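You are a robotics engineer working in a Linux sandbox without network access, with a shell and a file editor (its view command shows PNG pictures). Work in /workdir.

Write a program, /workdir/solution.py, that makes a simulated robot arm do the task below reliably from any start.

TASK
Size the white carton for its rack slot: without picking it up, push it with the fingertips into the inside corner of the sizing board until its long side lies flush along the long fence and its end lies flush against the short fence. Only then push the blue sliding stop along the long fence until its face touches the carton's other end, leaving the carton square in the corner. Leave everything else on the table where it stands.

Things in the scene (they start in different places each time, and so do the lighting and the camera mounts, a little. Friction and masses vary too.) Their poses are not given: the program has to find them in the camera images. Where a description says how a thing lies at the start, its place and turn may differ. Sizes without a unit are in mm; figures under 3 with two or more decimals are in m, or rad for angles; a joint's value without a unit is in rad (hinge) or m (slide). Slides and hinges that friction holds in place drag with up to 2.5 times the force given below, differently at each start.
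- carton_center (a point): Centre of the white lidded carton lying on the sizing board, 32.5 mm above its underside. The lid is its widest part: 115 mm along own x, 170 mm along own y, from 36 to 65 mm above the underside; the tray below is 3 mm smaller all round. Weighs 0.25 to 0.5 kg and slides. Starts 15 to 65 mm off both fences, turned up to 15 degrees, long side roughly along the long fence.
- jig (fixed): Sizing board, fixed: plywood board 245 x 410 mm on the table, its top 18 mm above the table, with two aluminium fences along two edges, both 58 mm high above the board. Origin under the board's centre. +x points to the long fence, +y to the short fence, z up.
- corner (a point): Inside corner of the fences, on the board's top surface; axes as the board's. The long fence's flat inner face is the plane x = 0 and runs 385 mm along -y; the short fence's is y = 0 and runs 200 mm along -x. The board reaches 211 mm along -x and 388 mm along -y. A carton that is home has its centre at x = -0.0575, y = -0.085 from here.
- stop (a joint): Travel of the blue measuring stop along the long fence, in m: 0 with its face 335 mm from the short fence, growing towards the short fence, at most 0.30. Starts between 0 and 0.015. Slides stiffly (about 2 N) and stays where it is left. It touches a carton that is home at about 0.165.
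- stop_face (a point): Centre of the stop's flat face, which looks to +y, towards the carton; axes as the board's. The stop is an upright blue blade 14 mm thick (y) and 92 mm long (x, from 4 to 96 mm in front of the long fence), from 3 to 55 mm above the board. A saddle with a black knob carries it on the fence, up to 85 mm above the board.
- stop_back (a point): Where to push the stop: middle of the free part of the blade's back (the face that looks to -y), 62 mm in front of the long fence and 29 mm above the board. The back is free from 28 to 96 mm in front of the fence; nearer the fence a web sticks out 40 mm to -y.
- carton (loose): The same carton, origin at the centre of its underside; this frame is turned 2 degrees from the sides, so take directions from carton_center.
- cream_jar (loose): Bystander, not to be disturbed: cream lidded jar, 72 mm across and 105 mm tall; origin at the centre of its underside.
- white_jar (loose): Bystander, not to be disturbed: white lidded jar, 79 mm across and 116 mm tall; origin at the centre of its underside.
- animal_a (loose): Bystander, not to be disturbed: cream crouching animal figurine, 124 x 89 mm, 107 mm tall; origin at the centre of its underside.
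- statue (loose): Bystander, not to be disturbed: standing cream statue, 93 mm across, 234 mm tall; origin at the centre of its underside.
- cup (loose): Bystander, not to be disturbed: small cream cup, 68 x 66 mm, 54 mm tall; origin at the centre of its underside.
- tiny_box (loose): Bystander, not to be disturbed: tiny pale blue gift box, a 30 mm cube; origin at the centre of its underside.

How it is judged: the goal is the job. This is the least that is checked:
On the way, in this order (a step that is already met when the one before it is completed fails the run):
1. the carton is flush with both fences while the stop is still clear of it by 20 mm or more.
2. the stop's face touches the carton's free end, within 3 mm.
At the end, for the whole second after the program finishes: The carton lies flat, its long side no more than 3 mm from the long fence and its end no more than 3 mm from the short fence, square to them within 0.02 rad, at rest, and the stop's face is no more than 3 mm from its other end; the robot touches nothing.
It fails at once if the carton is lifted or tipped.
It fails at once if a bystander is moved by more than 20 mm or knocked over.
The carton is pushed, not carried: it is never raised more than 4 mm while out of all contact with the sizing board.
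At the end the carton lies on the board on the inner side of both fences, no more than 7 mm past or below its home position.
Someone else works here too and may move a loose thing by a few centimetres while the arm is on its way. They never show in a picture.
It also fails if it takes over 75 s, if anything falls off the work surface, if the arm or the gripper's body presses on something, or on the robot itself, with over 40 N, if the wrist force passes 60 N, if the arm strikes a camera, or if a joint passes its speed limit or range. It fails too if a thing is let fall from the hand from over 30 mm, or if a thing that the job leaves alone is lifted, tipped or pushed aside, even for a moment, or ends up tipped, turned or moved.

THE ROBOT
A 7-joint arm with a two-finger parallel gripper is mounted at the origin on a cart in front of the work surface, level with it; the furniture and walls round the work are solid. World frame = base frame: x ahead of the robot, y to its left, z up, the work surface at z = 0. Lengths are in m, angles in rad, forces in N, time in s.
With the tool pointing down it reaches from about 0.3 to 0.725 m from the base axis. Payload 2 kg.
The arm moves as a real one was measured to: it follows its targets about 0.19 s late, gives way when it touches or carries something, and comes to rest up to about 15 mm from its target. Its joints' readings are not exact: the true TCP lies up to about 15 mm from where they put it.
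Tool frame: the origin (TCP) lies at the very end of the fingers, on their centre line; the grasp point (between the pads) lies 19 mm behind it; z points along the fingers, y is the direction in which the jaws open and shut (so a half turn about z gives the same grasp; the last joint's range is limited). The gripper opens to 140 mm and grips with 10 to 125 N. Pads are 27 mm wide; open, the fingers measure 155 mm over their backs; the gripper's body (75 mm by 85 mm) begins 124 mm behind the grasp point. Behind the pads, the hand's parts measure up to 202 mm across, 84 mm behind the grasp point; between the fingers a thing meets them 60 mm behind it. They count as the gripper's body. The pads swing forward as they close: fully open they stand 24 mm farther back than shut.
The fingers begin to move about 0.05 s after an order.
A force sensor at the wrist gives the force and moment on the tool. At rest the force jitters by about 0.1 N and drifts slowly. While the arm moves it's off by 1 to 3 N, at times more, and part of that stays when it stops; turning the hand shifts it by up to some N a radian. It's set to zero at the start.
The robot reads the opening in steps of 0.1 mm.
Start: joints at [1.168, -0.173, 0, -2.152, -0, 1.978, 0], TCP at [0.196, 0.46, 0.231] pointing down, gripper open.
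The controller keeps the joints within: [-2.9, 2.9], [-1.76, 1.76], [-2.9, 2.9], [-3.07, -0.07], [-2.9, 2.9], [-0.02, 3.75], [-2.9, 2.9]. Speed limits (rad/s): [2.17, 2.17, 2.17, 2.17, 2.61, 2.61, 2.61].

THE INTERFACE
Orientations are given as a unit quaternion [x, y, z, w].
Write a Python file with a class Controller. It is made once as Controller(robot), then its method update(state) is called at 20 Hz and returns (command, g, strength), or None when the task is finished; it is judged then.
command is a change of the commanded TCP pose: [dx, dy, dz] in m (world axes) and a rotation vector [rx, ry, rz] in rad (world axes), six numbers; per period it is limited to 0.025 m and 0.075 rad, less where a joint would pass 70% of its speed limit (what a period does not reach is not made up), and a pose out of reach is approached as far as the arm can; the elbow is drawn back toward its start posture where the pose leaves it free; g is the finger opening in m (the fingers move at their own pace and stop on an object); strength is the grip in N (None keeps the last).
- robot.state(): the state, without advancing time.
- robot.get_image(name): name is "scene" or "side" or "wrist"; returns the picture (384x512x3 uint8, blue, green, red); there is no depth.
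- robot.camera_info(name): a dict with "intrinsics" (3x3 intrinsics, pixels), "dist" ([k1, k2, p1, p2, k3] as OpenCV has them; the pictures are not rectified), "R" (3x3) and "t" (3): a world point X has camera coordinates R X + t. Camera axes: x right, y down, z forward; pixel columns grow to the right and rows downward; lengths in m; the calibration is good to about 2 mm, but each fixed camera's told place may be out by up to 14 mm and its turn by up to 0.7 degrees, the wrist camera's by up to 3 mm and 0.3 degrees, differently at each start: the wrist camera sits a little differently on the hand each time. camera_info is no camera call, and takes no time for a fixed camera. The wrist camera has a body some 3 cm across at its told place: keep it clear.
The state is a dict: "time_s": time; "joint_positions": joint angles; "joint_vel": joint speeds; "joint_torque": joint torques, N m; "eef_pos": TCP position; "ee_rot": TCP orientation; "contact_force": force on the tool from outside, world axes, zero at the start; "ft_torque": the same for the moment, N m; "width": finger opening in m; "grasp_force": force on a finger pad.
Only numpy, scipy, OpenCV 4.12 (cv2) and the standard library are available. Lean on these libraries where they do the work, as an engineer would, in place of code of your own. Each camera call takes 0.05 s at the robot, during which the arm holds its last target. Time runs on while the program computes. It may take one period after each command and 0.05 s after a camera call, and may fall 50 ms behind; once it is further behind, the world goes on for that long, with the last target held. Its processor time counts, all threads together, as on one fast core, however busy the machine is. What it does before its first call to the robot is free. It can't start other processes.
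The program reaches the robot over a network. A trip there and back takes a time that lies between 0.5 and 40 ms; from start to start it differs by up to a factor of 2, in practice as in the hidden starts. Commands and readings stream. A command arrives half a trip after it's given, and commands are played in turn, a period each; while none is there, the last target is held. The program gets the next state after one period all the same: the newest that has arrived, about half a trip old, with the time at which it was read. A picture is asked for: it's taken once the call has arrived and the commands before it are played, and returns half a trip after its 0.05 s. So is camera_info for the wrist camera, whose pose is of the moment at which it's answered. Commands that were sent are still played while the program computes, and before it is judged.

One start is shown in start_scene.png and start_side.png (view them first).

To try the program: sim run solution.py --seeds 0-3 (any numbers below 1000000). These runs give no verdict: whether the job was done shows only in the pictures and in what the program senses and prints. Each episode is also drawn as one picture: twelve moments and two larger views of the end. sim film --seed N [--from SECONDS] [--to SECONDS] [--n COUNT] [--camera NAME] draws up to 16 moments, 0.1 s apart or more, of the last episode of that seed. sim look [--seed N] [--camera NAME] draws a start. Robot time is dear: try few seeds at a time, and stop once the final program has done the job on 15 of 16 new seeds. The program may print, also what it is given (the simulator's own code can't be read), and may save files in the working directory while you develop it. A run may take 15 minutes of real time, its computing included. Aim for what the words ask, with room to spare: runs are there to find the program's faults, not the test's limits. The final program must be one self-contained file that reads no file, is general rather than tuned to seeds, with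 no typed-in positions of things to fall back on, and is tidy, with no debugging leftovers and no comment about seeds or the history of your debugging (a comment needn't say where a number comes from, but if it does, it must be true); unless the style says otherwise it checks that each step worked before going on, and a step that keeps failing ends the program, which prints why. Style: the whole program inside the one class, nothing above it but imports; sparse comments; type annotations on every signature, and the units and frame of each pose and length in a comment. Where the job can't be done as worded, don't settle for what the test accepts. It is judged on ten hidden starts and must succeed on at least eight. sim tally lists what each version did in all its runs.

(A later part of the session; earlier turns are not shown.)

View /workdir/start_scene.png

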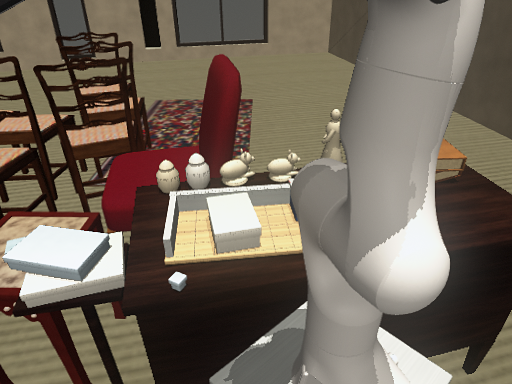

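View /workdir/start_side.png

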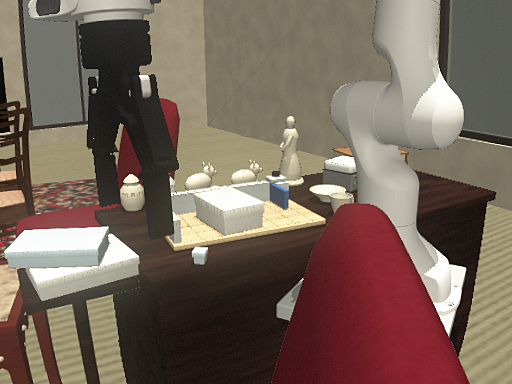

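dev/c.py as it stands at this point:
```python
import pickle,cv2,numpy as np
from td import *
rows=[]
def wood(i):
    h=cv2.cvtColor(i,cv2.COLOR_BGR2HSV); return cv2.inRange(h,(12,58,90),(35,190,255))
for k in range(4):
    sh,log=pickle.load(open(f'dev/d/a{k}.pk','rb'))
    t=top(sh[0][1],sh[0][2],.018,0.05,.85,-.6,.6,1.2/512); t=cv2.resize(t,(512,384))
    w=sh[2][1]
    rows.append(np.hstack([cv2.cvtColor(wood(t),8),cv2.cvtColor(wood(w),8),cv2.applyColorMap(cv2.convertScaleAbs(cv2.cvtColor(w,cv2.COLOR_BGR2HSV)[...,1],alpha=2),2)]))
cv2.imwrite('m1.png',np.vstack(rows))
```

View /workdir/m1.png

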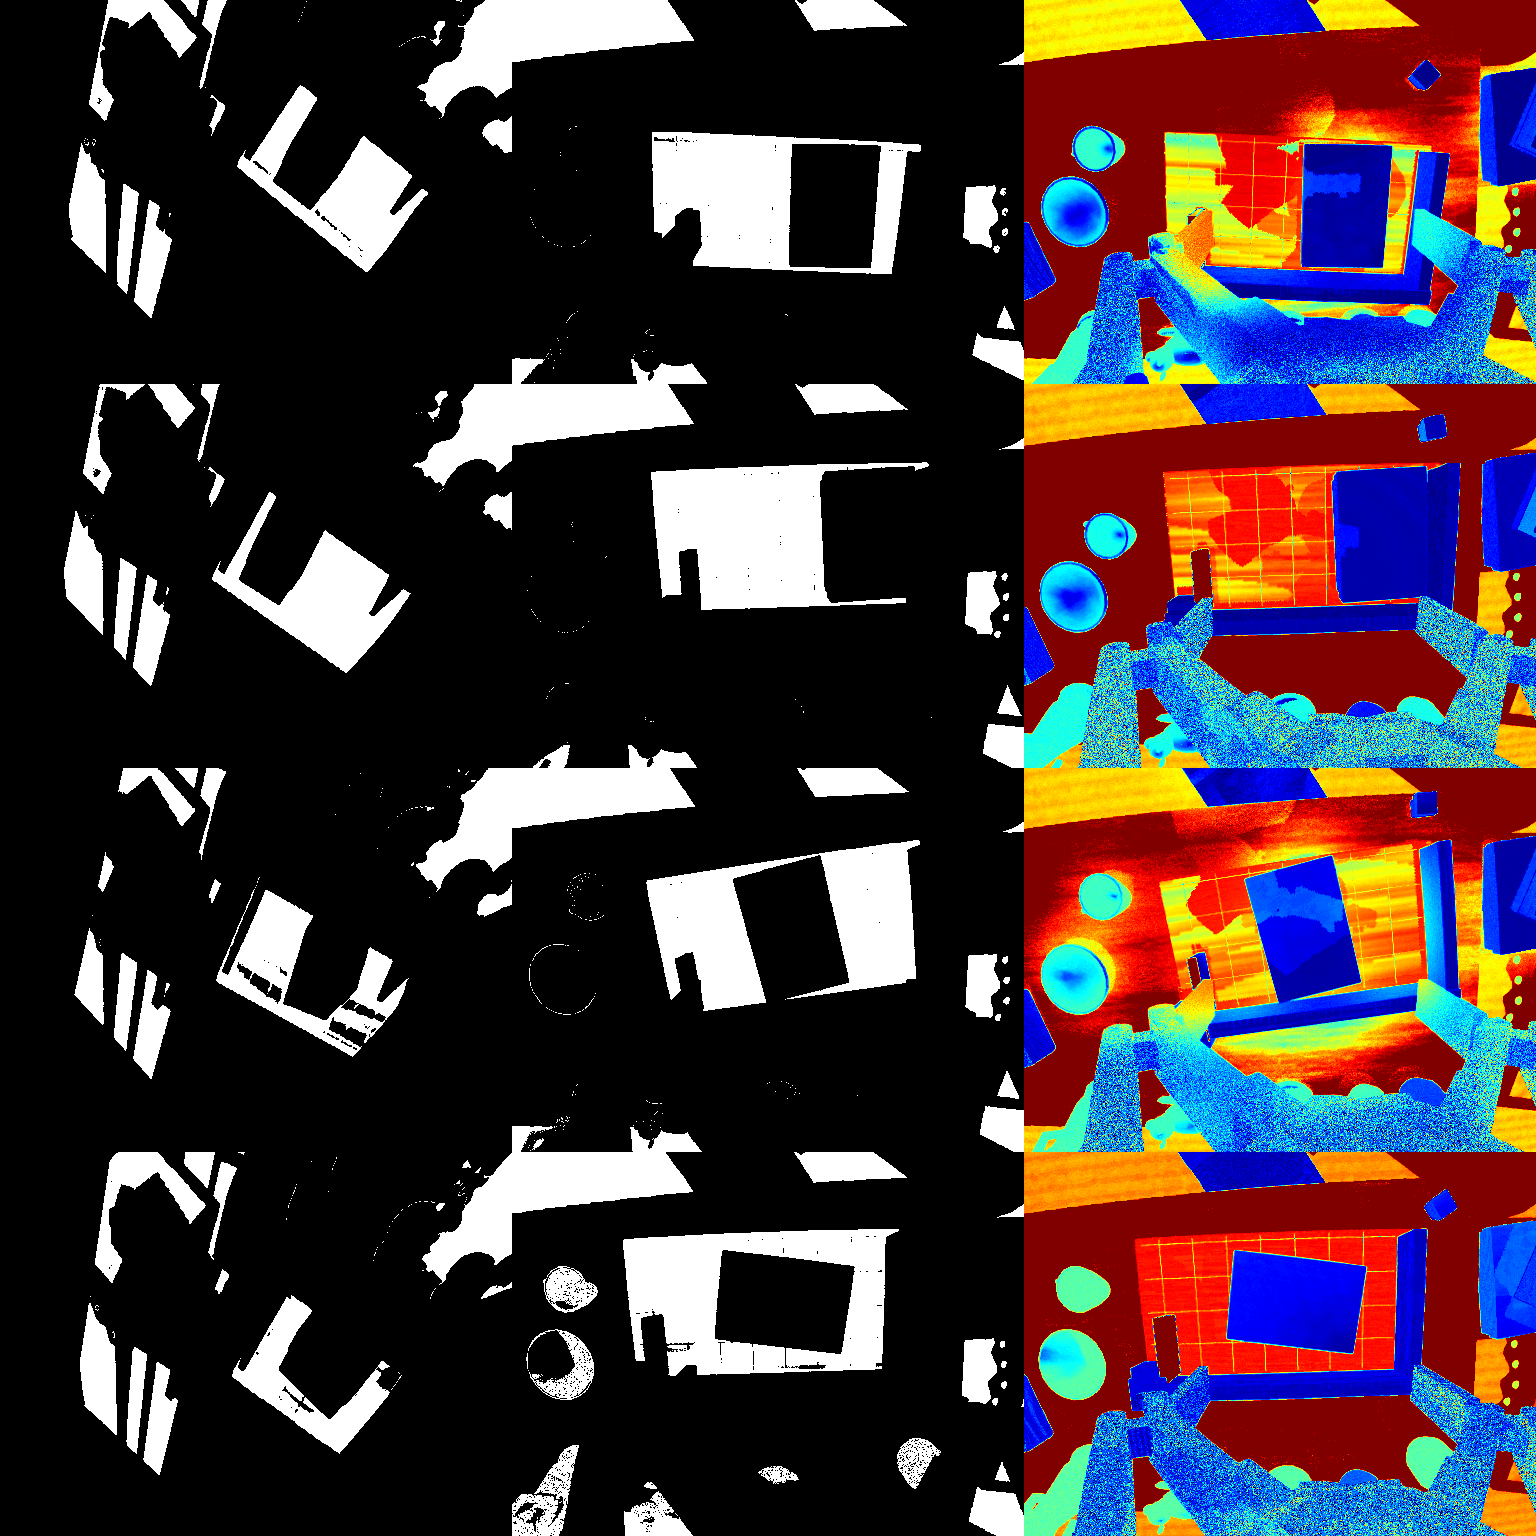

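```bash
cd /workdir; cat > solution.py <<'E'
from collections import Counter, deque
from typing import Any, Callable, Generator, Optional

import cv2
import numpy as np
from scipy.ndimage import gaussian_filter1d
from scipy.optimize import least_squares
from scipy.spatial.transform import Rotation


class Controller:
    """Pushes the carton into the corner of the sizing board, then slides the stop up to it.

    Lengths are in m, angles in rad, forces in N, times in s. The board frame has its origin in
    the fences' inside corner on the board's top, +x to the long fence, +y to the short fence.
    A carton pose is (x, y, turn of its long side from +y) in the board frame.
    A hand pose is (fingertip position, tool orientation) in the board frame.
    """

    Steps = Generator[None, None, Any]  # yields once per control period
    Pose = tuple[np.ndarray, Rotation]

    PERIOD = 0.05
    LAG_PERIODS = 4
    LAST_START = 65.0  # no push is begun later than this
    TRIES = 4

    # Geometry: m, board frame.
    BOARD_HEIGHT = 0.018  # above the table
    BOARD_SIZE = np.array([0.211, 0.388])
    FENCE_TOP = 0.058
    LONG_FENCE_THICKNESS = 0.020
    SHORT_FENCE_THICKNESS = 0.016
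    LID_HALF = np.array([0.0575, 0.085])
    LID_TOP = 0.065
    STOP_TOP = 0.055
    STOP_THICKNESS = 0.014
    STOP_REACH = 0.096
    TURN_CENTRE = np.array([-0.125, -0.155])  # the carton can spin here without touching anything

    # Hand: m, tool frame.
    PAD_WIDTH = 0.027
    PAD_THICKNESS = 0.0075
    FULL_OPENING = 0.14
    PAD_RETREAT = 0.024  # at full opening

    # Fingertip places and clearances: m, board frame.
    LOOKOUT = np.array([0.02, -0.17, 0.185])
    HOVER_HEIGHT = 0.10
    PUSH_HEIGHT = 0.035
    STOP_PUSH_HEIGHT = 0.024
    RUN_UP = 0.018
    GAP_AIM = 0.0015
    GAP_LIMIT = 0.0025

    LEAN = 0.07  # rad, so that the fingertip leads and the push lands below the fence tops
    SEAT_FORCE = 8.0
    STOP_FORCE = 11.0
    BUMP_FORCE = 6.0
    JAM_FORCE = 20.0

    def __init__(self, robot: Any) -> None:
        self.robot = robot
        self.state = robot.state()
        self.opening = 0.0  # m
        # Tool poses in the world frame: the one wanted and the one last commanded.
        self.goal_pos = np.array(self.state["eef_pos"])
        self.goal_rot = Rotation.from_quat(self.state["ee_rot"])
        self.sent_pos, self.sent_rot = self.goal_pos, self.goal_rot
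        self.goals = deque([(self.goal_pos, self.goal_rot)], maxlen=self.LAG_PERIODS + 1)
        self.trim = np.zeros(6)  # m and rad, world axes: makes up for the arm's resting error
        self.forces = deque([np.zeros(3)], maxlen=3)  # N, world axes
        # Board frame in the world frame, carton pose and y of the stop's face in the board frame.
        self.board_pos, self.board_rot = np.zeros(3), Rotation.identity()
        self.carton = np.zeros(3)
        self.stop_face = 0.0
        self.tries: Counter = Counter()
        self.job = self._job()

    def update(self, state: dict) -> Optional[tuple[np.ndarray, float, float]]:
        self.state = state
        self.forces.append(np.array(state["contact_force"]))
        try:
            next(self.job)
        except StopIteration:
            return None
        return self._servo(), self.opening, 20.0

    # The job

    def _job(self) -> Steps:
        try:
            yield from self._find_board()
            yield from self._seat_carton()
            yield from self._close_stop()
            print("Done: gaps to long fence, short fence, stop (mm):", np.round(self._gaps() * 1e3, 1))
        except RuntimeError as reason:
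            print(f"Gave up: {reason}")

    def _find_board(self) -> Steps:
        self._match_board(self._shoot("scene"))
        yield from self._move(self.LOOKOUT + [-0.03, 0.0, 0.09], self._upright(), speed=0.3)
        yield from self._wait(0.3)
        self._match_board(self._shoot("wrist"))
        yield from self._look()

    def _seat_carton(self) -> Steps:
        while True:
            long_gap, end_gap, room = self._gaps()
            if abs(self.carton[2]) > np.radians(35):
                grip = self._straddle_point()
                if grip is None:
                    yield from self._attempt("clearing the short fence", self._lever_off_fence())
                else:
                    yield from self._attempt("turning the carton", self._turn(grip))
            elif room < 0.036:
                yield from self._attempt("clearing the stop", self._nudge_off_stop())
            elif long_gap > self._tolerance("pushing the long side"):
                yield from self._attempt("pushing the long side", self._push_side())
            elif end_gap > self._tolerance("pushing the end"):
                yield from self._attempt("pushing the end", self._push_end(room))
            else:
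                return

    def _close_stop(self) -> Steps:
        while True:
            long_gap, end_gap, stop_gap = self._gaps()
            if long_gap > self.GAP_LIMIT:
                yield from self._attempt("pushing the long side", self._push_side())
            elif max(end_gap, stop_gap) > self._tolerance("pushing the stop"):
                yield from self._attempt("pushing the stop", self._push_stop())
            else:
                return

    def _attempt(self, name: str, action: Steps) -> Steps:
        if self.tries[name] >= self.TRIES:
            raise RuntimeError(f"{name} did not work in {self.TRIES} tries")
        if self.state["time_s"] > self.LAST_START:
            raise RuntimeError(f"no time left for {name}")
        self.tries[name] += 1
        print(f"{self.state['time_s']:.1f} s: {name}")
        yield from action
        yield from self._rise()
        yield from self._look()

    def _tolerance(self, name: str) -> float:
        """Gap in m that still calls for a push; wider once that push has been repeated."""
        return self.GAP_AIM if self.tries[name] < 2 else self.GAP_LIMIT

    def _gaps(self) -> np.ndarray:
        """Widest gap to the long and the short fence, narrowest gap to the stop's face, in m."""
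        x, y = np.sort(self._lid_corners(self.carton), axis=0).T
        return np.array([-x[2], -y[2], y[0] - self.stop_face])

    def _lid_corners(self, carton: np.ndarray) -> np.ndarray:
        """Corners (x, y) in m, board frame, clockwise."""
        signs = np.array([[1, 1], [1, -1], [-1, -1], [-1, 1]])
        return carton[:2] + (signs * self.LID_HALF) @ self._spin(carton[2]).T

    # Pushes; every position is in m in the board frame.

    def _push_side(self) -> Steps:
        front = self.PAD_WIDTH / 2
        start = [self._lid_corners(self.carton)[:, 0].min() - front - self.RUN_UP, self.carton[1]]
        end = [-2 * self.LID_HALF[0] - front, self.carton[1]]
        yield from self._push(start, end, self.PUSH_HEIGHT, self.SEAT_FORCE, opening=0.06)

    def _push_end(self, room: float) -> Steps:
        """Pushes a little outside the middle and aslant, to keep the carton on the long fence."""
        rear = self.stop_face + room
        start = [self.carton[0] - 0.010, rear - min(self.PAD_THICKNESS + self.RUN_UP, room / 2)]
        end = [self.carton[0] - 0.006, -2 * self.LID_HALF[1] - self.PAD_THICKNESS]
        yield from self._push(start, end, self.PUSH_HEIGHT, self.SEAT_FORCE)

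    def _push_stop(self) -> Steps:
        behind = self.STOP_THICKNESS + self.PAD_THICKNESS
        start = [-0.065, self.stop_face - behind - self.RUN_UP]
        end = [-0.065, -2 * self.LID_HALF[1] - behind]
        yield from self._push(start, end, self.STOP_PUSH_HEIGHT, self.STOP_FORCE)

    def _nudge_off_stop(self) -> Steps:
        """Makes room for the fingers by pushing the part of the end that the stop leaves free."""
        x = min(self.carton[0], -self.STOP_REACH - self.PAD_WIDTH / 2 - 0.008)
        rear = self._lid_corners(self.carton)[:, 1].min() - self.PAD_THICKNESS
        start = np.array([x, rear - self.RUN_UP, self.PUSH_HEIGHT])
        end = np.array([x, self.stop_face + 0.055, self.PUSH_HEIGHT])
        hand = self._upright(lean=np.array([0.0, 1.0, 0.0]))
        if (yield from self._lower(start, hand, 0.0)):
            yield from self._move(end, hand, speed=0.05, halt=self._guard(self.SEAT_FORCE))
            yield from self._move(self._goal()[0] - [0.0, 0.012, 0.0], hand, speed=0.04)

    def _push(self, start: list, end: list, height: float, force: float, opening: float = 0.0) -> Steps:
        """Pushes from start until the force tells of a firm seat, which is expected at end."""
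        first, last = np.r_[start, height], np.r_[end, height]
        way = (last - first) / np.linalg.norm(last - first)
        hand = self._upright(lean=way)
        if (yield from self._lower(first, hand, opening)):
            yield from self._advance(way, np.linalg.norm(last - first), force)
            yield from self._back_off(way)

    def _lever_off_fence(self) -> Steps:
        """Opens a gap at the short fence: holds the carton's end to the long fence and swings it."""
        ahead, aside = np.array([1.0, 0.0, 0.0]), np.array([0.0, -1.0, 0.0])
        front = self.PAD_WIDTH / 2
        outer_end = self.carton[:2] - self.LID_HALF[1] * self._spin(self._crosswise_yaw())[:, 0]
        x = self._lid_corners(self.carton)[:, 0].min() - front - self.RUN_UP
        start = np.array([x, outer_end[1] - 0.015, self.PUSH_HEIGHT])
        hand = self._upright(lean=ahead)
        if not (yield from self._lower(start, hand, 0.0)):
            return
        rest = self._force()
        yield from self._advance(ahead, -2 * self.LID_HALF[1] - front - x, self.SEAT_FORCE)
        for _ in range(round(0.07 / 0.03 / self.PERIOD)):
            slack = self.SEAT_FORCE - (rest - self._force()) @ ahead
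            velocity = 0.03 * aside + np.clip(0.004 * slack, -0.02, 0.01) * ahead  # m/s
            self._set_goal(self._goal()[0] + velocity * self.PERIOD, hand)
            yield
        yield from self._back_off(ahead)

    def _crosswise_yaw(self) -> float:
        """Direction of the carton's long side from the board's +x, in rad."""
        return self.carton[2] - np.copysign(np.pi / 2, self.carton[2])

    def _straddle_point(self) -> Optional[np.ndarray]:
        """Point (x, y) on the carton's long axis where the open fingers fit down beside it."""
        axes = self._spin(self._crosswise_yaw())
        reach = self.FULL_OPENING / 2 + self.PAD_THICKNESS
        outline = np.array([[u * self.PAD_WIDTH / 2, v * reach] for u in (-1, 1) for v in (-1, 1)])
        margin = 0.008
        for shift in sorted(np.arange(-0.05, 0.031, 0.005), key=abs):
            point = self.carton[:2] + shift * axes[:, 0]
            x, y = (point + outline @ axes.T).T
            on_stop = (x > -self.STOP_REACH - margin) & (y < self.stop_face + margin)
            if max(x.max(), y.max()) < -margin and not on_stop.any():
                return point
        return None

    def _turn(self, point: np.ndarray) -> Steps:
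        """Turns the carton lengthwise between the wide-open fingers, which never close on it."""
        yaw, turn = self._crosswise_yaw(), -self.carton[2]
        play = np.copysign(np.radians(23), turn)  # the hand turns this far before both pads push
        offset = point - self.carton[:2]
        if not (yield from self._lower(np.r_[point, self.PUSH_HEIGHT], self._upright(yaw), self.FULL_OPENING)):
            return
        jammed = self._guard(self.JAM_FORCE)
        legs = [(np.array([self.carton[0], self.TURN_CENTRE[1]]), 0.0, 0.0),
                (self.TURN_CENTRE, turn / 4, play),
                (self.TURN_CENTRE, turn, play),
                (self.TURN_CENTRE, turn, 0.0)]
        for centre, turned, lead in legs:
            tip = np.r_[centre + self._spin(turned) @ offset, self.PUSH_HEIGHT]
            if not (yield from self._move(tip, self._upright(yaw + turned + lead), 0.06, 0.7, jammed)):
                yield from self._move(self._tip(), self._upright(yaw + turned), 0.06, 0.7)
                break
        yield from self._wait(0.2)

    # Motion

    def _servo(self) -> np.ndarray:
        """Next change of the commanded pose: m and rad, world axes."""
        self.goals.append((self.goal_pos, self.goal_rot))
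        due_pos, due_rot = self.goals[0]
        actual_rot = Rotation.from_quat(self.state["ee_rot"])
        error = np.r_[due_pos - self.state["eef_pos"], (due_rot * actual_rot.inv()).as_rotvec()]
        if np.linalg.norm(self.goal_pos - due_pos) < 0.02 and (self.goal_rot * due_rot.inv()).magnitude() < 0.06:
            self.trim += 0.1 * error
            self.trim = np.clip(self.trim, [-0.03] * 3 + [-0.07] * 3, [0.03] * 3 + [0.07] * 3)
        pos = self.goal_pos + self.trim[:3]
        rot = Rotation.from_rotvec(self.trim[3:]) * self.goal_rot
        command = np.r_[pos - self.sent_pos, (rot * self.sent_rot.inv()).as_rotvec()]
        self.sent_pos, self.sent_rot = pos, rot
        return command

    def _upright(self, yaw: float = 0.0, lean: Optional[np.ndarray] = None) -> Rotation:
        """Tool pointing down in the board frame, the fingertips leading along lean if it is given."""
        down = Rotation.from_euler("xz", [np.pi, yaw])
        if lean is None:
            return down
        return Rotation.from_rotvec(self.LEAN * np.cross(lean, [0.0, 0.0, 1.0])) * down

    def _goal(self) -> Pose:
        to_board = self.board_rot.inv()
        return to_board.apply(self.goal_pos - self.board_pos), to_board * self.goal_rot

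    def _set_goal(self, tip: np.ndarray, hand: Rotation) -> None:
        self.goal_pos = self.board_pos + self.board_rot.apply(tip)
        self.goal_rot = self.board_rot * hand

    def _tip(self) -> np.ndarray:
        """Measured TCP in m, board frame."""
        return self.board_rot.inv().apply(self.state["eef_pos"] - self.board_pos)

    def _force(self) -> np.ndarray:
        """Smoothed force on the tool in N, board axes."""
        return self.board_rot.inv().apply(np.mean(self.forces, axis=0))

    def _guard(self, limit: float) -> Callable[[], bool]:
        """A test for whether the force has changed by over limit N since now."""
        rest = self._force()
        return lambda: bool(np.linalg.norm(self._force() - rest) > limit)

    def _wait(self, seconds: float) -> Steps:
        for _ in range(round(seconds / self.PERIOD)):
            yield

    def _settle(self, tolerance: float) -> Steps:
        """Waits, a second or so at most, until the TCP rests within tolerance m of its goal."""
        yield from self._wait(0.25)
        for _ in range(20):
            near = np.linalg.norm(self.goal_pos - self.state["eef_pos"]) < tolerance
            if near and np.abs(self.state["joint_vel"]).max() < 0.03:
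                return
            yield

    def _move(self, tip: np.ndarray, hand: Rotation, speed: float = 0.2, turn_rate: float = 0.8,
              halt: Optional[Callable[[], bool]] = None) -> Steps:
        """Straight move at a mean speed (m/s) and turn rate (rad/s); False if halt cut it short."""
        first, first_hand = self._goal()
        turn = (hand * first_hand.inv()).as_rotvec()
        seconds = max(np.linalg.norm(tip - first) / speed, np.linalg.norm(turn) / turn_rate, 0.3)
        for phase in np.linspace(0.0, 1.0, int(np.ceil(seconds / self.PERIOD)) + 1)[1:]:
            if halt is not None and halt():
                return False
            share = phase * phase * (3 - 2 * phase)
            self._set_goal(first + share * (tip - first), Rotation.from_rotvec(share * turn) * first_hand)
            yield
        return True

    def _lower(self, tip: np.ndarray, hand: Rotation, opening: float) -> Steps:
        """Brings the fingertips down from above to tip; False if they land on something."""
        self.opening = opening
        retreat = self.PAD_RETREAT * (opening / self.FULL_OPENING) ** 2
        yield from self._move(np.r_[tip[:2], self.HOVER_HEIGHT - retreat], hand)
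        yield from self._settle(0.003)
        bumped = self._guard(self.BUMP_FORCE)
        if (yield from self._move(tip - [0.0, 0.0, retreat], hand, speed=0.05, halt=bumped)):
            yield from self._wait(0.2)
        if bumped():
            print("The fingers met something on the way down.")
            self._set_goal(self._tip(), hand)
            return False
        return True

    def _advance(self, way: np.ndarray, distance: float, force: float) -> Steps:
        """Advances along way until it takes force N, slowly near the expected distance in m."""
        first, hand = self._goal()
        rest = self._force()
        travel, speed = 0.0, 0.0
        while travel < distance + 0.03 and (rest - self._force()) @ way < force:
            wanted = np.clip(2.5 * (distance - 0.004 - travel), 0.012, 0.06)  # m/s
            speed = min(speed + 0.01, wanted)
            travel += speed * self.PERIOD
            self._set_goal(first + travel * way, hand)
            yield

    def _back_off(self, way: np.ndarray) -> Steps:
        """Leaves the contact level, so that the fingers cannot drag the carton up."""
        tip, hand = self._goal()
        yield from self._move(tip - ((tip - self._tip()) @ way + 0.014) * way, hand, speed=0.05)
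        yield from self._wait(0.2)

    def _rise(self) -> Steps:
        tip, hand = self._goal()
        yield from self._move(np.r_[tip[:2], self.HOVER_HEIGHT + 0.01], hand, speed=0.13)

    # Vision

    def _look(self) -> Steps:
        """Measures board, carton and stop from above, trying slightly different viewpoints."""
        for shift in ([0.0, 0.0, 0.0], [0.0, 0.02, 0.03], [-0.02, 0.04, 0.06]):
            self.opening = 0.0
            yield from self._move(self.LOOKOUT + shift, self._upright())
            yield from self._settle(0.008)
            shot = self._shoot("wrist")
            if self._fit_board(shot) and self._fit_carton(shot) and self._find_stop(shot):
                return
            self._match_board(shot)
        raise RuntimeError("the wrist camera could not make out the board, the carton and the stop")

    def _shoot(self, name: str) -> dict:
        """Camera calibration with the picture, and a mask of what the shut fingers leave free."""
        shot = {key: np.array(value, float) for key, value in self.robot.camera_info(name).items()}
        shot["image"] = self.robot.get_image(name)
        shot["free"] = np.ones(shot["image"].shape[:2], np.float32)
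        if name == "wrist":
            tip_u, tip_v = self._project(shot, np.array(self.state["eef_pos"]))
            v, u = np.indices(shot["free"].shape)
            shot["free"][v > tip_v - 22 + 0.6 * np.abs(u - tip_u)] = 0.0
        return shot

    @staticmethod
    def _spin(angle: float) -> np.ndarray:
        return np.array([[np.cos(angle), -np.sin(angle)], [np.sin(angle), np.cos(angle)]])

    @staticmethod
    def _project(shot: dict, points: np.ndarray) -> np.ndarray:
        """Pixels of points given in m in the world frame."""
        pixels, _ = cv2.projectPoints(points.reshape(-1, 3), cv2.Rodrigues(shot["R"])[0], shot["t"],
                                      shot["intrinsics"], shot["dist"])
        return pixels.reshape(points.shape[:-1] + (2,))

    def _to_world(self, points: np.ndarray) -> np.ndarray:
        return self.board_pos + points @ self.board_rot.as_matrix().T

    def _sample(self, shot: dict, layer: np.ndarray, points: np.ndarray) -> np.ndarray:
        """Values of an image layer at a grid of points (m, world frame); zero outside the picture."""
        pixels = self._project(shot, points).astype(np.float32)
        return cv2.remap(layer.astype(np.float32), pixels, None, cv2.INTER_LINEAR)

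    @staticmethod
    def _grid(xs: np.ndarray, ys: np.ndarray, z: float) -> np.ndarray:
        return np.stack(np.meshgrid(xs, ys, [z], indexing="ij"), axis=-1)[:, :, 0]

    def _match_rectangle(self, plan: np.ndarray, grid: np.ndarray, half: np.ndarray, rim: float,
                         turns: np.ndarray) -> np.ndarray:
        """Pose (x, y, turn), in the grid's frame, of the rectangle most above its rim in plan."""
        step = grid[1, 0, 0] - grid[0, 0, 0]
        count = int((np.linalg.norm(half) + rim) / step)
        span = np.arange(-count, count + 1) * step
        cells = self._grid(span, span, 0.0)[..., :2]
        best_score, best = -np.inf, np.zeros(3)
        for turn in turns:
            outside = (np.abs(cells @ self._spin(turn)) - half).max(axis=-1)
            kernel = np.clip(-outside / step, -1.0, 1.0) * (outside < rim)
            scores = cv2.filter2D(plan, -1, kernel.astype(np.float32), borderType=cv2.BORDER_CONSTANT)
            _, score, _, (column, row) = cv2.minMaxLoc(scores)
            if score > best_score:
                best_score, best = score, np.r_[grid[row, column, :2], turn]
        return best

    def _match_board(self, shot: dict) -> None:
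        """Rough board pose: a plywood rectangle on the dark table, its long fence to the far side."""
        hsv = cv2.cvtColor(shot["image"], cv2.COLOR_BGR2HSV)
        wood = cv2.inRange(hsv, (12, 50, 90), (35, 190, 255)) / 255.0
        layer = (wood - (hsv[..., 2] < 80)) * shot["free"]
        grid = self._grid(np.arange(0.2, 0.8, 0.005), np.arange(-0.55, 0.55, 0.005), self.BOARD_HEIGHT)
        x, y, yaw = self._match_rectangle(self._sample(shot, layer, grid), grid, self.BOARD_SIZE / 2, 0.03,
                                          np.radians(np.arange(-75, 75, 2.5)))
        self.board_pos = np.r_[[x, y] + self._spin(yaw) @ self.BOARD_SIZE / 2, self.BOARD_HEIGHT]
        self.board_rot = Rotation.from_euler("z", yaw)

    def _find_edges(self, shot: dict, layer: np.ndarray, points: np.ndarray, normals: np.ndarray,
                    reach: float) -> tuple[np.ndarray, np.ndarray]:
        """Steepest fall in layer within reach m along each normal (board frame): pixels, validity."""
        steps = np.linspace(-reach, reach, 2 * round(reach / 0.0005) + 1)
        rays = self._to_world(points[:, None] + steps[None, :, None] * normals[:, None])
        fall = -gaussian_filter1d(self._sample(shot, layer, rays), 1.5, axis=1, order=1, mode="nearest")
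        peak = np.clip(fall.argmax(axis=1), 1, len(steps) - 2)
        before, top, after = (fall[np.arange(len(peak)), peak + k] for k in (-1, 0, 1))
        fraction = np.clip((before - after) / np.minimum(2 * (before - 2 * top + after), -1e-6), -1, 1)
        found = points + (steps[peak] + fraction * (steps[1] - steps[0]))[:, None] * normals
        valid = (top > 4.0) & (self._sample(shot, shot["free"], rays).min(axis=1) > 0.99)
        return self._project(shot, self._to_world(found)), valid

    @staticmethod
    def _edge_points(edges: list) -> tuple[np.ndarray, np.ndarray]:
        """Points along level edges (start, end, height in m) and the normals to their left."""
        points, normals = [], []
        for start, end, height in edges:
            along = np.subtract(end, start)
            points += [np.r_[start + share * along, height] for share in np.linspace(0.04, 0.96, 30)]
            normals += [np.array([-along[1], along[0], 0.0]) / np.linalg.norm(along)] * 30
        return np.array(points), np.array(normals)

    @staticmethod
    def _rays(shot: dict, pixels: np.ndarray) -> tuple[np.ndarray, np.ndarray]:
        """Camera centre (m) and the pixels' lines of sight, world frame."""
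        ideal = cv2.undistortPoints(pixels[:, None], shot["intrinsics"], shot["dist"])[:, 0]
        return -shot["R"].T @ shot["t"], np.c_[ideal, np.ones(len(ideal))] @ shot["R"]

    @staticmethod
    def _meet(eye: np.ndarray, sights: np.ndarray, heights: np.ndarray, pos: np.ndarray,
              rot: Rotation) -> np.ndarray:
        """Where world lines of sight reach the given heights, in m in the frame (pos, rot)."""
        eye, sights = rot.inv().apply(eye - pos), rot.inv().apply(sights)
        return eye + ((heights - eye[2]) / sights[:, 2])[:, None] * sights

    def _fit_board(self, shot: dict) -> bool:
        """Fits the board's full pose to its free edges and the edges of the fence tops."""
        (depth, length), top = self.BOARD_SIZE, self.FENCE_TOP
        far, left = self.LONG_FENCE_THICKNESS, self.SHORT_FENCE_THICKNESS
        points, normals = self._edge_points([
            ((-depth, -length), (-depth, 0.0), 0.0), ((-0.11, -length), (-depth, -length), 0.0),
            ((0.0, -0.32), (0.0, 0.0), top), ((far, 0.0), (far, -0.32), top),
            ((0.0, 0.0), (-0.2, 0.0), top), ((-0.2, left), (0.0, left), top)])
        for reach in (0.02, 0.008, 0.003):
            pixels, valid = self._find_edges(shot, shot["image"][..., 1], points, normals, reach)
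            if valid.sum() < 60:
                return False
            eye, sights = self._rays(shot, pixels[valid])

            def misfit(pose: np.ndarray) -> np.ndarray:
                seen = self._meet(eye, sights, points[valid, 2], pose[:3], Rotation.from_rotvec(pose[3:]))
                return np.r_[((seen - points[valid]) * normals[valid]).sum(axis=1), 0.05 * pose[3:5]]

            fit = least_squares(misfit, np.r_[self.board_pos, self.board_rot.as_rotvec()],
                                loss="cauchy", f_scale=reach / 6, max_nfev=25)
            self.board_pos, self.board_rot = fit.x[:3], Rotation.from_rotvec(fit.x[3:])
        agree = np.zeros(len(points), bool)
        agree[valid] = np.abs(fit.fun[:-2]) < 0.001
        self.dbg_board = agree.reshape(6, -1).sum(axis=1), fit.fun[:-2], valid
        near, end, long_in, long_out, short_in, short_out = agree.reshape(6, -1).sum(axis=1)
        return bool(min(near, end, long_in + long_out, short_in + short_out) >= 10)

    def _fit_carton(self, shot: dict) -> bool:
        """Finds the white lid, then fits the carton's pose to the lid's edges."""
        hsv = cv2.cvtColor(shot["image"], cv2.COLOR_BGR2HSV)
        white = (hsv[..., 1] < 48) * np.clip((hsv[..., 2] - 70.0) / 70.0, 0.0, 1.0)
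        grid = self._grid(np.arange(-0.27, 0.0, 0.003), np.arange(-0.36, 0.0, 0.003), self.LID_TOP)
        plan = self._sample(shot, white, self._to_world(grid))
        carton = self._match_rectangle(plan, grid, self.LID_HALF, 0.012, np.radians(np.arange(-90, 90, 3)))
        for reach in (0.01, 0.005, 0.003):
            corners = self._lid_corners(carton)
            points, normals = self._edge_points(
                [(corners[i], corners[(i + 1) % 4], self.LID_TOP) for i in range(4)])
            pixels, valid = self._find_edges(shot, shot["image"].min(axis=2), points, normals, reach)
            if valid.sum() < 30:
                return False
            seen = self._meet(*self._rays(shot, pixels[valid]), self.LID_TOP, self.board_pos, self.board_rot)

            def misfit(pose: np.ndarray) -> np.ndarray:
                local = (seen[:, :2] - pose[:2]) @ self._spin(pose[2])
                return (np.abs(local) - self.LID_HALF).max(axis=1)

            fit = least_squares(misfit, carton, loss="cauchy", f_scale=reach / 6, max_nfev=25)
            carton = fit.x
        self.carton = np.r_[carton[:2], (carton[2] + np.pi / 2) % np.pi - np.pi / 2]
        agree = np.zeros(len(points), bool)
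        agree[valid] = np.abs(fit.fun) < 0.0012
        self.dbg_carton = agree.reshape(4, -1).sum(axis=1), fit.fun, valid
        sides, ends = agree.reshape(2, 2, -1).sum(axis=(0, 2))
        return bool(min(sides, ends) >= 15)

    def _find_stop(self, shot: dict) -> bool:
        """Locates the stop by the top edge of its back, which outlines it from this side."""
        blue, _, red = cv2.split(shot["image"].astype(np.float32))
        ys = np.arange(-0.38, -0.10, 0.0005)
        grid = self._grid(np.arange(-0.088, -0.045, 0.002), ys, self.STOP_TOP)
        blueness = np.median(self._sample(shot, blue - red, self._to_world(grid)), axis=0)
        if blueness.max() < 25:
            return False
        first = int(np.argmax(blueness > 20))
        window = slice(max(first - 6, 0), first + 7)
        rise = gaussian_filter1d(blueness, 1.5, order=1)[window]
        self.stop_face = ys[window][rise.argmax()] + self.STOP_THICKNESS
        return True
E
cat > dev/off.py <<'E'
import sys,pickle,cv2,numpy as np,time
sys.path.insert(0,'/workdir')
from solution import Controller
np.set_printoptions(precision=2,suppress=True,linewidth=160)
class Fake:
    def __init__(s,sh): s.sh=sh
    def state(s): return s.sh[3]
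    def get_image(s,n): return s.sh[1]
    def camera_info(s,n): return s.sh[2]
def shot(c,sh):
    c.robot=Fake(sh); c.state=sh[3]; return c._shoot(sh[0])
def med(d,n):
    r=np.full(len(d[2]),np.nan); r[d[2]]=d[1]; return np.nanmedian(r.reshape(n,-1),axis=1)*1e3
if __name__=='__main__':
  for k in range(4):
    sh,log=pickle.load(open(f'dev/d/a{k}.pk','rb'))
    c=Controller(Fake(sh[0]))
    t=time.time();c._match_board(shot(c,sh[0])); print('scene',c.board_pos*1e3,c.board_rot.as_rotvec(degrees=True),time.time()-t)
    for i in (2,5):
        s=shot(c,sh[i]); c._match_board(s); print(' match',c.board_pos*1e3,c.board_rot.as_rotvec(degrees=True))
        t=time.time()
        print(' ',c._fit_board(s),c.board_pos*1e3,c.board_rot.as_rotvec(degrees=True),c.dbg_board[0],med(c.dbg_board,6))
        print(' ',c._fit_carton(s),c.carton*[1e3,1e3,57.3],c.dbg_carton[0],med(c.dbg_carton,4),c._find_stop(s),c.stop_face,time.time()-t)
E
python3 dev/off.py 2>&1 | grep -v -i warn
```

```text
  r=np.full(len(d[2]),np.nan); r[d[2]]=d[1]; return np.nanmedian(r.reshape(n,-1),axis=1)*1e3
scene [672.69 -71.6   18.  ] [  0.   0. -35.] 0.1207876205444336
 match [ 681.8  -115.31   18.  ] [  0.    0.  -37.5]
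  False [ 678.56 -123.41   47.78] [  5.23  -2.86 -36.94] [29 30  0  0 13 14] [-0.04  0.02   nan   nan  0.    0.01]
  True [-119.71 -112.25  -88.13] [ 0 29 22  0] [ 2.83  0.03 -0.01   nan] False 0.0 0.11006855964660645
 match [ 681.8  -115.31   18.  ] [  0.    0.  -37.5]
  False [ 678.59 -120.79   40.95] [  3.74  -2.79 -36.83] [30 30  0  0 21 22] [0.02 0.01  nan  nan 0.01 0.03]
  True [-147.88  -79.99    2.33] [ 1 17 23  0] [-0.26 -0.02  0.12   nan] True -0.31399999999999995 0.10633182525634766
scene [623.21  -8.07  18.  ] [  0.    0.  -32.5] 0.11353754997253418
 match [613.21 -48.07  18.  ] [  0.    0.  -32.5]
  False [616.4  -48.55  30.03] [  0.09  -2.09 -32.49] [30 30  5  4 28 24] [-0.   -0.01  1.05  0.04  0.63  0.68]
  True [-109.89  -82.78  -86.88] [17  2 13 28] [-1.09 -2.02 -1.34 -0.11] True -0.32249999999999995 0.11247134208679199
 match [613.21 -48.07  18.  ] [  0.    0.  -32.5]
  False [615.81 -45.62  26.62] [ -0.15  -1.57 -32.22] [30 30  2  5 30  8] [-0.04 -0.02  1.17  0.07  0.25  1.11]
  True [-109.36  -83.31  -88.41] [17 26 21 26] [-0.97 -0.67 -0.94 -0.43] True -0.32349999999999995 0.1096649169921875
scene [598.16  -1.63  18.  ] [  0.    0.  -27.5] 0.11231660842895508
 match [618.16 -36.63  18.  ] [  0.    0.  -27.5]
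  False [614.64 -35.16  26.11] [  0.14  -1.28 -26.04] [30 30  5  3 30 14] [-0.03  0.05  0.77  0.    0.27  1.01]
  True [-109.1  -184.    -83.44] [22 30 29  0] [-0.94 -0.01 -0.27 -1.42] True -0.33349999999999996 0.110626220703125
 match [612.6  -28.76  18.  ] [  0.   0. -25.]
  True [614.08 -32.92  25.09] [  0.05  -1.18 -25.81] [27 30  4  6 30 24] [-0.03  0.01  1.03  0.07  0.26  0.93]
  True [-109.24 -184.46  -83.41] [16 30 30  0] [-1.1  -0.01 -0.16 -1.31] True -0.33399999999999996 0.10827517509460449
scene [563.21 -48.07  18.  ] [  0.    0.  -32.5] 0.11199212074279785
 match [588.21 -83.07  18.  ] [  0.    0.  -32.5]
  True [590.07 -83.02  26.19] [ -0.08  -1.36 -32.48] [30 30  9  3 30 24] [-0.06 -0.03  0.52  0.49  0.32  0.77]
  True [-109.84 -153.82   -8.7 ] [25 16 30 30] [-0.91 -1.17 -0.26 -0.32] True -0.33199999999999996 0.10851383209228516
 match [588.21 -83.07  18.  ] [  0.    0.  -32.5]
  False [589.96 -82.44  29.24] [  0.5   -1.65 -32.44] [30 30  7  0 30 30] [ 0.04 -0.03  0.27  1.28  0.29  0.22]
  True [-110.12 -153.16   -8.58] [ 4  0 30 30] [-1.61 -2.28 -0.13 -0.15] True -0.33099999999999996 0.11058783531188965
```

```bash
cd /workdir; cat > dev/cal.py <<'E'
from off import *
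from scipy.spatial.transform import Rotation as R
import warnings; warnings.simplefilter('ignore')
for tl,ts in [(.016,.016),(.018,.015),(.018,.014),(.017,.014),(.016,.012),(.015,.015),(.014,.014),(.02,.015)]:
  Controller.LONG_FENCE_THICKNESS=tl; Controller.SHORT_FENCE_THICKNESS=ts
  print(tl,ts)
  for k,i in [(1,2),(1,5),(2,2),(3,2),(3,5)]:
    sh,log=pickle.load(open(f'dev/d/a{k}.pk','rb'))
    c=Controller(Fake(sh[0])); s=shot(c,sh[i]); c._match_board(s);c._fit_board(s);c._fit_carton(s)
    print(' ',c.board_pos*1e3,c.board_rot.as_rotvec(degrees=True),c.dbg_board[0],med(c.dbg_board,6),med(c.dbg_carton,4))
E
python3 dev/cal.py
python3 -c "
import sys;sys.path.insert(0,'dev')
from off import *
sh,log=pickle.load(open(f'dev/d/a3.pk','rb'))
c=Controller(Fake(sh[0])); s=shot(c,sh[5]); c._match_board(s);c._fit_board(s)
from scipy.spatial.transform import Rotation as R
c.board_pos[2]=.018
g=c._grid(np.arange(-.24,.06,.0005),np.arange(-.42,.06,.0005),.058)
cv2.imwrite('m1.png',cv2.resize(sh[5][1][180:300,260:460],None,fx=7,fy=7,interpolation=cv2.INTER_NEAREST))
"
```

View /workdir/m1.png

```text
0.016 0.016
  [616.08 -50.73  35.22] [  1.4   -2.29 -32.69] [30 30  3  4 28 30] [ 0.09 -0.04  3.17 -0.    0.5   0.36] [-2.58  1.61 -0.09  0.29]
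  [615.01 -49.52  34.89] [  1.45  -2.43 -32.6 ] [30 30  0  5 30 30] [ 0.02 -0.03  0.71  0.15  0.35  0.25] [  nan -1.99  0.01 -0.28]
  [614.03 -39.14  38.2 ] [  2.48  -2.24 -26.33] [30 30  0  3 30 30] [-0.04  0.04  3.49 -0.12  0.2   0.18] [-2.15 -0.   -0.14 -2.46]
  [589.78 -85.71  34.95] [  1.35  -2.13 -32.76] [30 30  3  2 30 27] [-0.07  0.05  1.06 -0.08  0.17  0.32] [-2.07 -2.56 -0.14 -0.13]
  [589.9  -82.6   29.67] [  0.57  -1.7  -32.46] [30 30  7  1 30 30] [ 0.03 -0.01  0.25 -0.05  0.27  0.22] [-1.66 -2.34 -0.14 -0.16]
0.018 0.015
  [616.88 -49.28  33.37] [  0.72  -2.01 -32.62] [30 30  4  4  0 30] [-0.03 -0.01  2.74  0.05  1.85  0.18] [-2.49  1.8  -0.13  0.29]
  [616.37 -46.92  28.22] [  0.66  -1.03 -32.4 ] [30 30  3  5 14 14] [-0.09  0.01  2.8  -0.08  1.03  1.1 ] [-1.38 -1.45 -1.79 -0.77]
  [614.4  -37.2   31.95] [  1.39  -1.65 -26.2 ] [30 30  0  3 30  0] [-0.03  0.03  2.4   0.02  0.19  1.6 ] [-1.55 -0.02 -0.19 -2.24]
  [589.93 -84.36  30.12] [  0.57  -1.74 -32.63] [30 30  5  2 30  0] [-0.02  0.03  1.15  1.35  0.12  1.64] [-1.5  -2.01 -0.17 -0.19]
  [589.9  -81.7   27.47] [  0.11  -1.63 -32.37] [30 30  7  1 30  0] [-0.01 -0.    0.15  2.71  0.2   1.51] [-1.26 -1.86 -0.17 -0.14]
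0.018 0.014
  [617.4  -48.4   33.01] [  0.38  -1.9  -32.58] [30 30  2  3  0 30] [-0.04  0.04  2.5   0.    2.85  0.14] [-2.47  1.75 -0.14  0.3 ]
  [615.59 -47.23  29.49] [  0.45  -1.86 -32.38] [30 30  3  5 30  0] [ 0.06 -0.06  1.99  0.58  0.12  2.84] [-1.48 -0.74 -1.49 -1.22]
  [614.43 -37.12  31.47] [  1.28  -1.65 -26.19] [30 30  0  3 30  0] [-0.01 -0.02  2.32  0.25  0.13  2.65] [-1.48 -0.01 -0.2  -2.19]
  [589.59 -91.38  54.06] [  4.57  -3.21 -33.28] [30 27  0  2 21 20] [-0.02 -0.    2.7   0.21  0.55  0.67] [-0.08 -0.01 -2.67 -0.09]
  [590.31 -86.51  38.68] [  2.44  -1.87 -32.89] [30 30  5  0 16 16] [ 0.01 -0.07  0.66  2.25  0.93  0.92] [-2.49 -0.01 -0.05 -1.05]
0.017 0.014
  [617.06 -49.62  36.  ] [  1.02  -2.19 -32.68] [30 30  5  3  0 29] [-0.05  0.    0.8  -0.1   2.63  0.11] [-2.57  1.39 -0.07  0.13]
  [615.36 -48.22  31.66] [  0.85  -2.1  -32.48] [30 30  0  5 30  0] [ 0.04 -0.04  2.08  0.58  0.15  2.69] [-2.59 -2.25 -0.12 -0.2 ]
  [614.27 -38.14  34.68] [  1.89  -1.89 -26.27] [30 30  0  3 30  0] [-0.06  0.02  2.3   0.06  0.14  2.45] [-1.8  -0.02 -0.19 -2.32]
  [588.77 -93.67  62.94] [  5.38  -4.6  -33.51] [30 20  0  2 24 26] [0.02 0.02 3.04 0.5  0.41 0.48] [-2.4   0.02  0.03  0.08]
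  [590.3  -86.48  38.56] [  2.43  -1.86 -32.89] [30 30  5  0 16 16] [ 0.01 -0.07  0.66  2.66  0.94  0.93] [-2.48 -0.01 -0.05 -1.02]
0.016 0.012
  [618.01 -48.66  37.  ] [  0.79  -2.02 -32.66] [30 30  0  3  0 29] [-0.03  0.02  1.34 -0.05  3.12  0.01] [-2.7   0.77 -0.03  0.09]
  [615.21 -48.99  33.02] [  1.08  -2.3  -32.57] [30 30  0  4 30  0] [ 0.04 -0.06  0.44  0.98  0.06  3.14] [-2.67 -2.35 -0.03 -0.33]
  [614.13 -39.04  37.25] [  2.36  -2.13 -26.34] [30 30  0  3 30  0] [-0.02  0.02  2.93  0.15  0.09  2.98] [-2.02 -0.02 -0.16 -2.38]
  [590.48 -94.24  61.34] [  6.68  -2.26 -33.51] [30 30  0  2 11 10] [-0.04 -0.03  1.76  0.16  1.18  1.36] [-2.04   nan -0.    0.01]
  [590.97 -88.93  43.23] [  3.75  -1.44 -33.17] [30 30  3  0 11  9] [-0.04  0.02  1.48  3.12  1.34  1.83] [-2.64   nan -0.02  0.1 ]
0.015 0.015
  [616.02 -52.31  40.68] [  2.33  -2.65 -32.86] [30 29  3  3  8 29] [ 0.08 -0.09 -0.26 -0.05  1.32  0.25] [  nan  0.16 -0.    0.15]
  [615.58 -49.8   34.7 ] [  1.78  -1.87 -32.65] [30 30  1  5 17 21] [ 0.05 -0.03 -1.02  0.09  0.91  0.67] [  nan -1.89  0.03 -0.17]
  [614.35 -39.51  38.96] [  2.98  -1.72 -26.38] [30 30  0  3 24 22] [-0.08  0.01   nan -0.32  0.68  0.69] [-2.27 -0.02 -0.14 -2.35]
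  [589.69 -86.36  37.39] [  1.71  -2.36 -32.82] [30 30  4  2 30  8] [-0.1   0.02  0.36 -0.13  0.17  1.15] [-2.18 -2.69 -0.12 -0.11]
  [589.84 -85.39  36.75] [  1.79  -2.21 -32.76] [30 30  7  1 26 30] [ 0.04 -0.07  0.41 -1.25  0.55  0.44] [-2.31   nan -0.07 -0.  ]
0.014 0.014
  [616.27 -52.32  42.97] [  2.36  -2.93 -32.91] [30 28  4  3  1 29] [-0.02 -0.06  0.02  0.13  2.32  0.11] [  nan -0.25  0.   -0.17]
  [615.98 -49.39  36.77] [  1.59  -2.29 -32.65] [30 30  3  5  0 29] [ 0.08 -0.05 -0.35  0.48  2.33  0.14] [-0.   -2.58   nan -0.07]
  [614.64 -39.1   41.73] [  2.78  -2.29 -26.4 ] [30 29  0  3  0 29] [-0.07  0.03 -1.85 -0.08  2.06  0.18] [-2.65 -0.   -0.14   nan]
  [589.56 -87.01  39.52] [  1.96  -2.67 -32.89] [30 30  4  2 30  0] [-0.06  0.03  0.51  0.07  0.1   2.1 ] [-2.26 -2.68 -0.13 -0.08]
  [590.36 -86.2   37.73] [  2.3   -1.77 -32.88] [30 30  5  1 16 15] [ 0.02 -0.    0.86 -1.22  0.92  0.97] [-2.39   nan -0.06 -0.03]
0.02 0.015
  [616.5  -47.28  29.5 ] [ -0.77  -2.63 -32.37] [30 30 11  1 12 12] [ 0.02 -0.04  0.1   1.15  1.31  1.4 ] [-0.4  -1.98 -1.26 -0.09]
  [615.88 -45.54  26.06] [ -0.25  -1.52 -32.22] [30 30  5  5 30  0] [-0.03 -0.03  0.99  0.27  0.12  2.29] [-0.88 -0.55 -0.83 -0.38]
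  [614.71 -35.03  25.03] [ -0.01  -1.16 -26.04] [30 30  6  3 30  0] [-0.02  0.03  0.53  0.31  0.14  2.24] [-0.78 -0.02 -0.29 -1.15]
  [590.13 -83.01  25.09] [ -0.16  -1.2  -32.48] [30 30 10  2 30  0] [ 0.   -0.05  0.41  0.65  0.14  1.96] [-0.71 -0.75 -0.32 -0.47]
  [589.75 -85.8   37.97] [  1.93  -2.37 -32.79] [30 30  6  1 26 30] [ 0.07 -0.09  0.42  1.15  0.54  0.37] [-2.33   nan -0.06 -0.  ]
```

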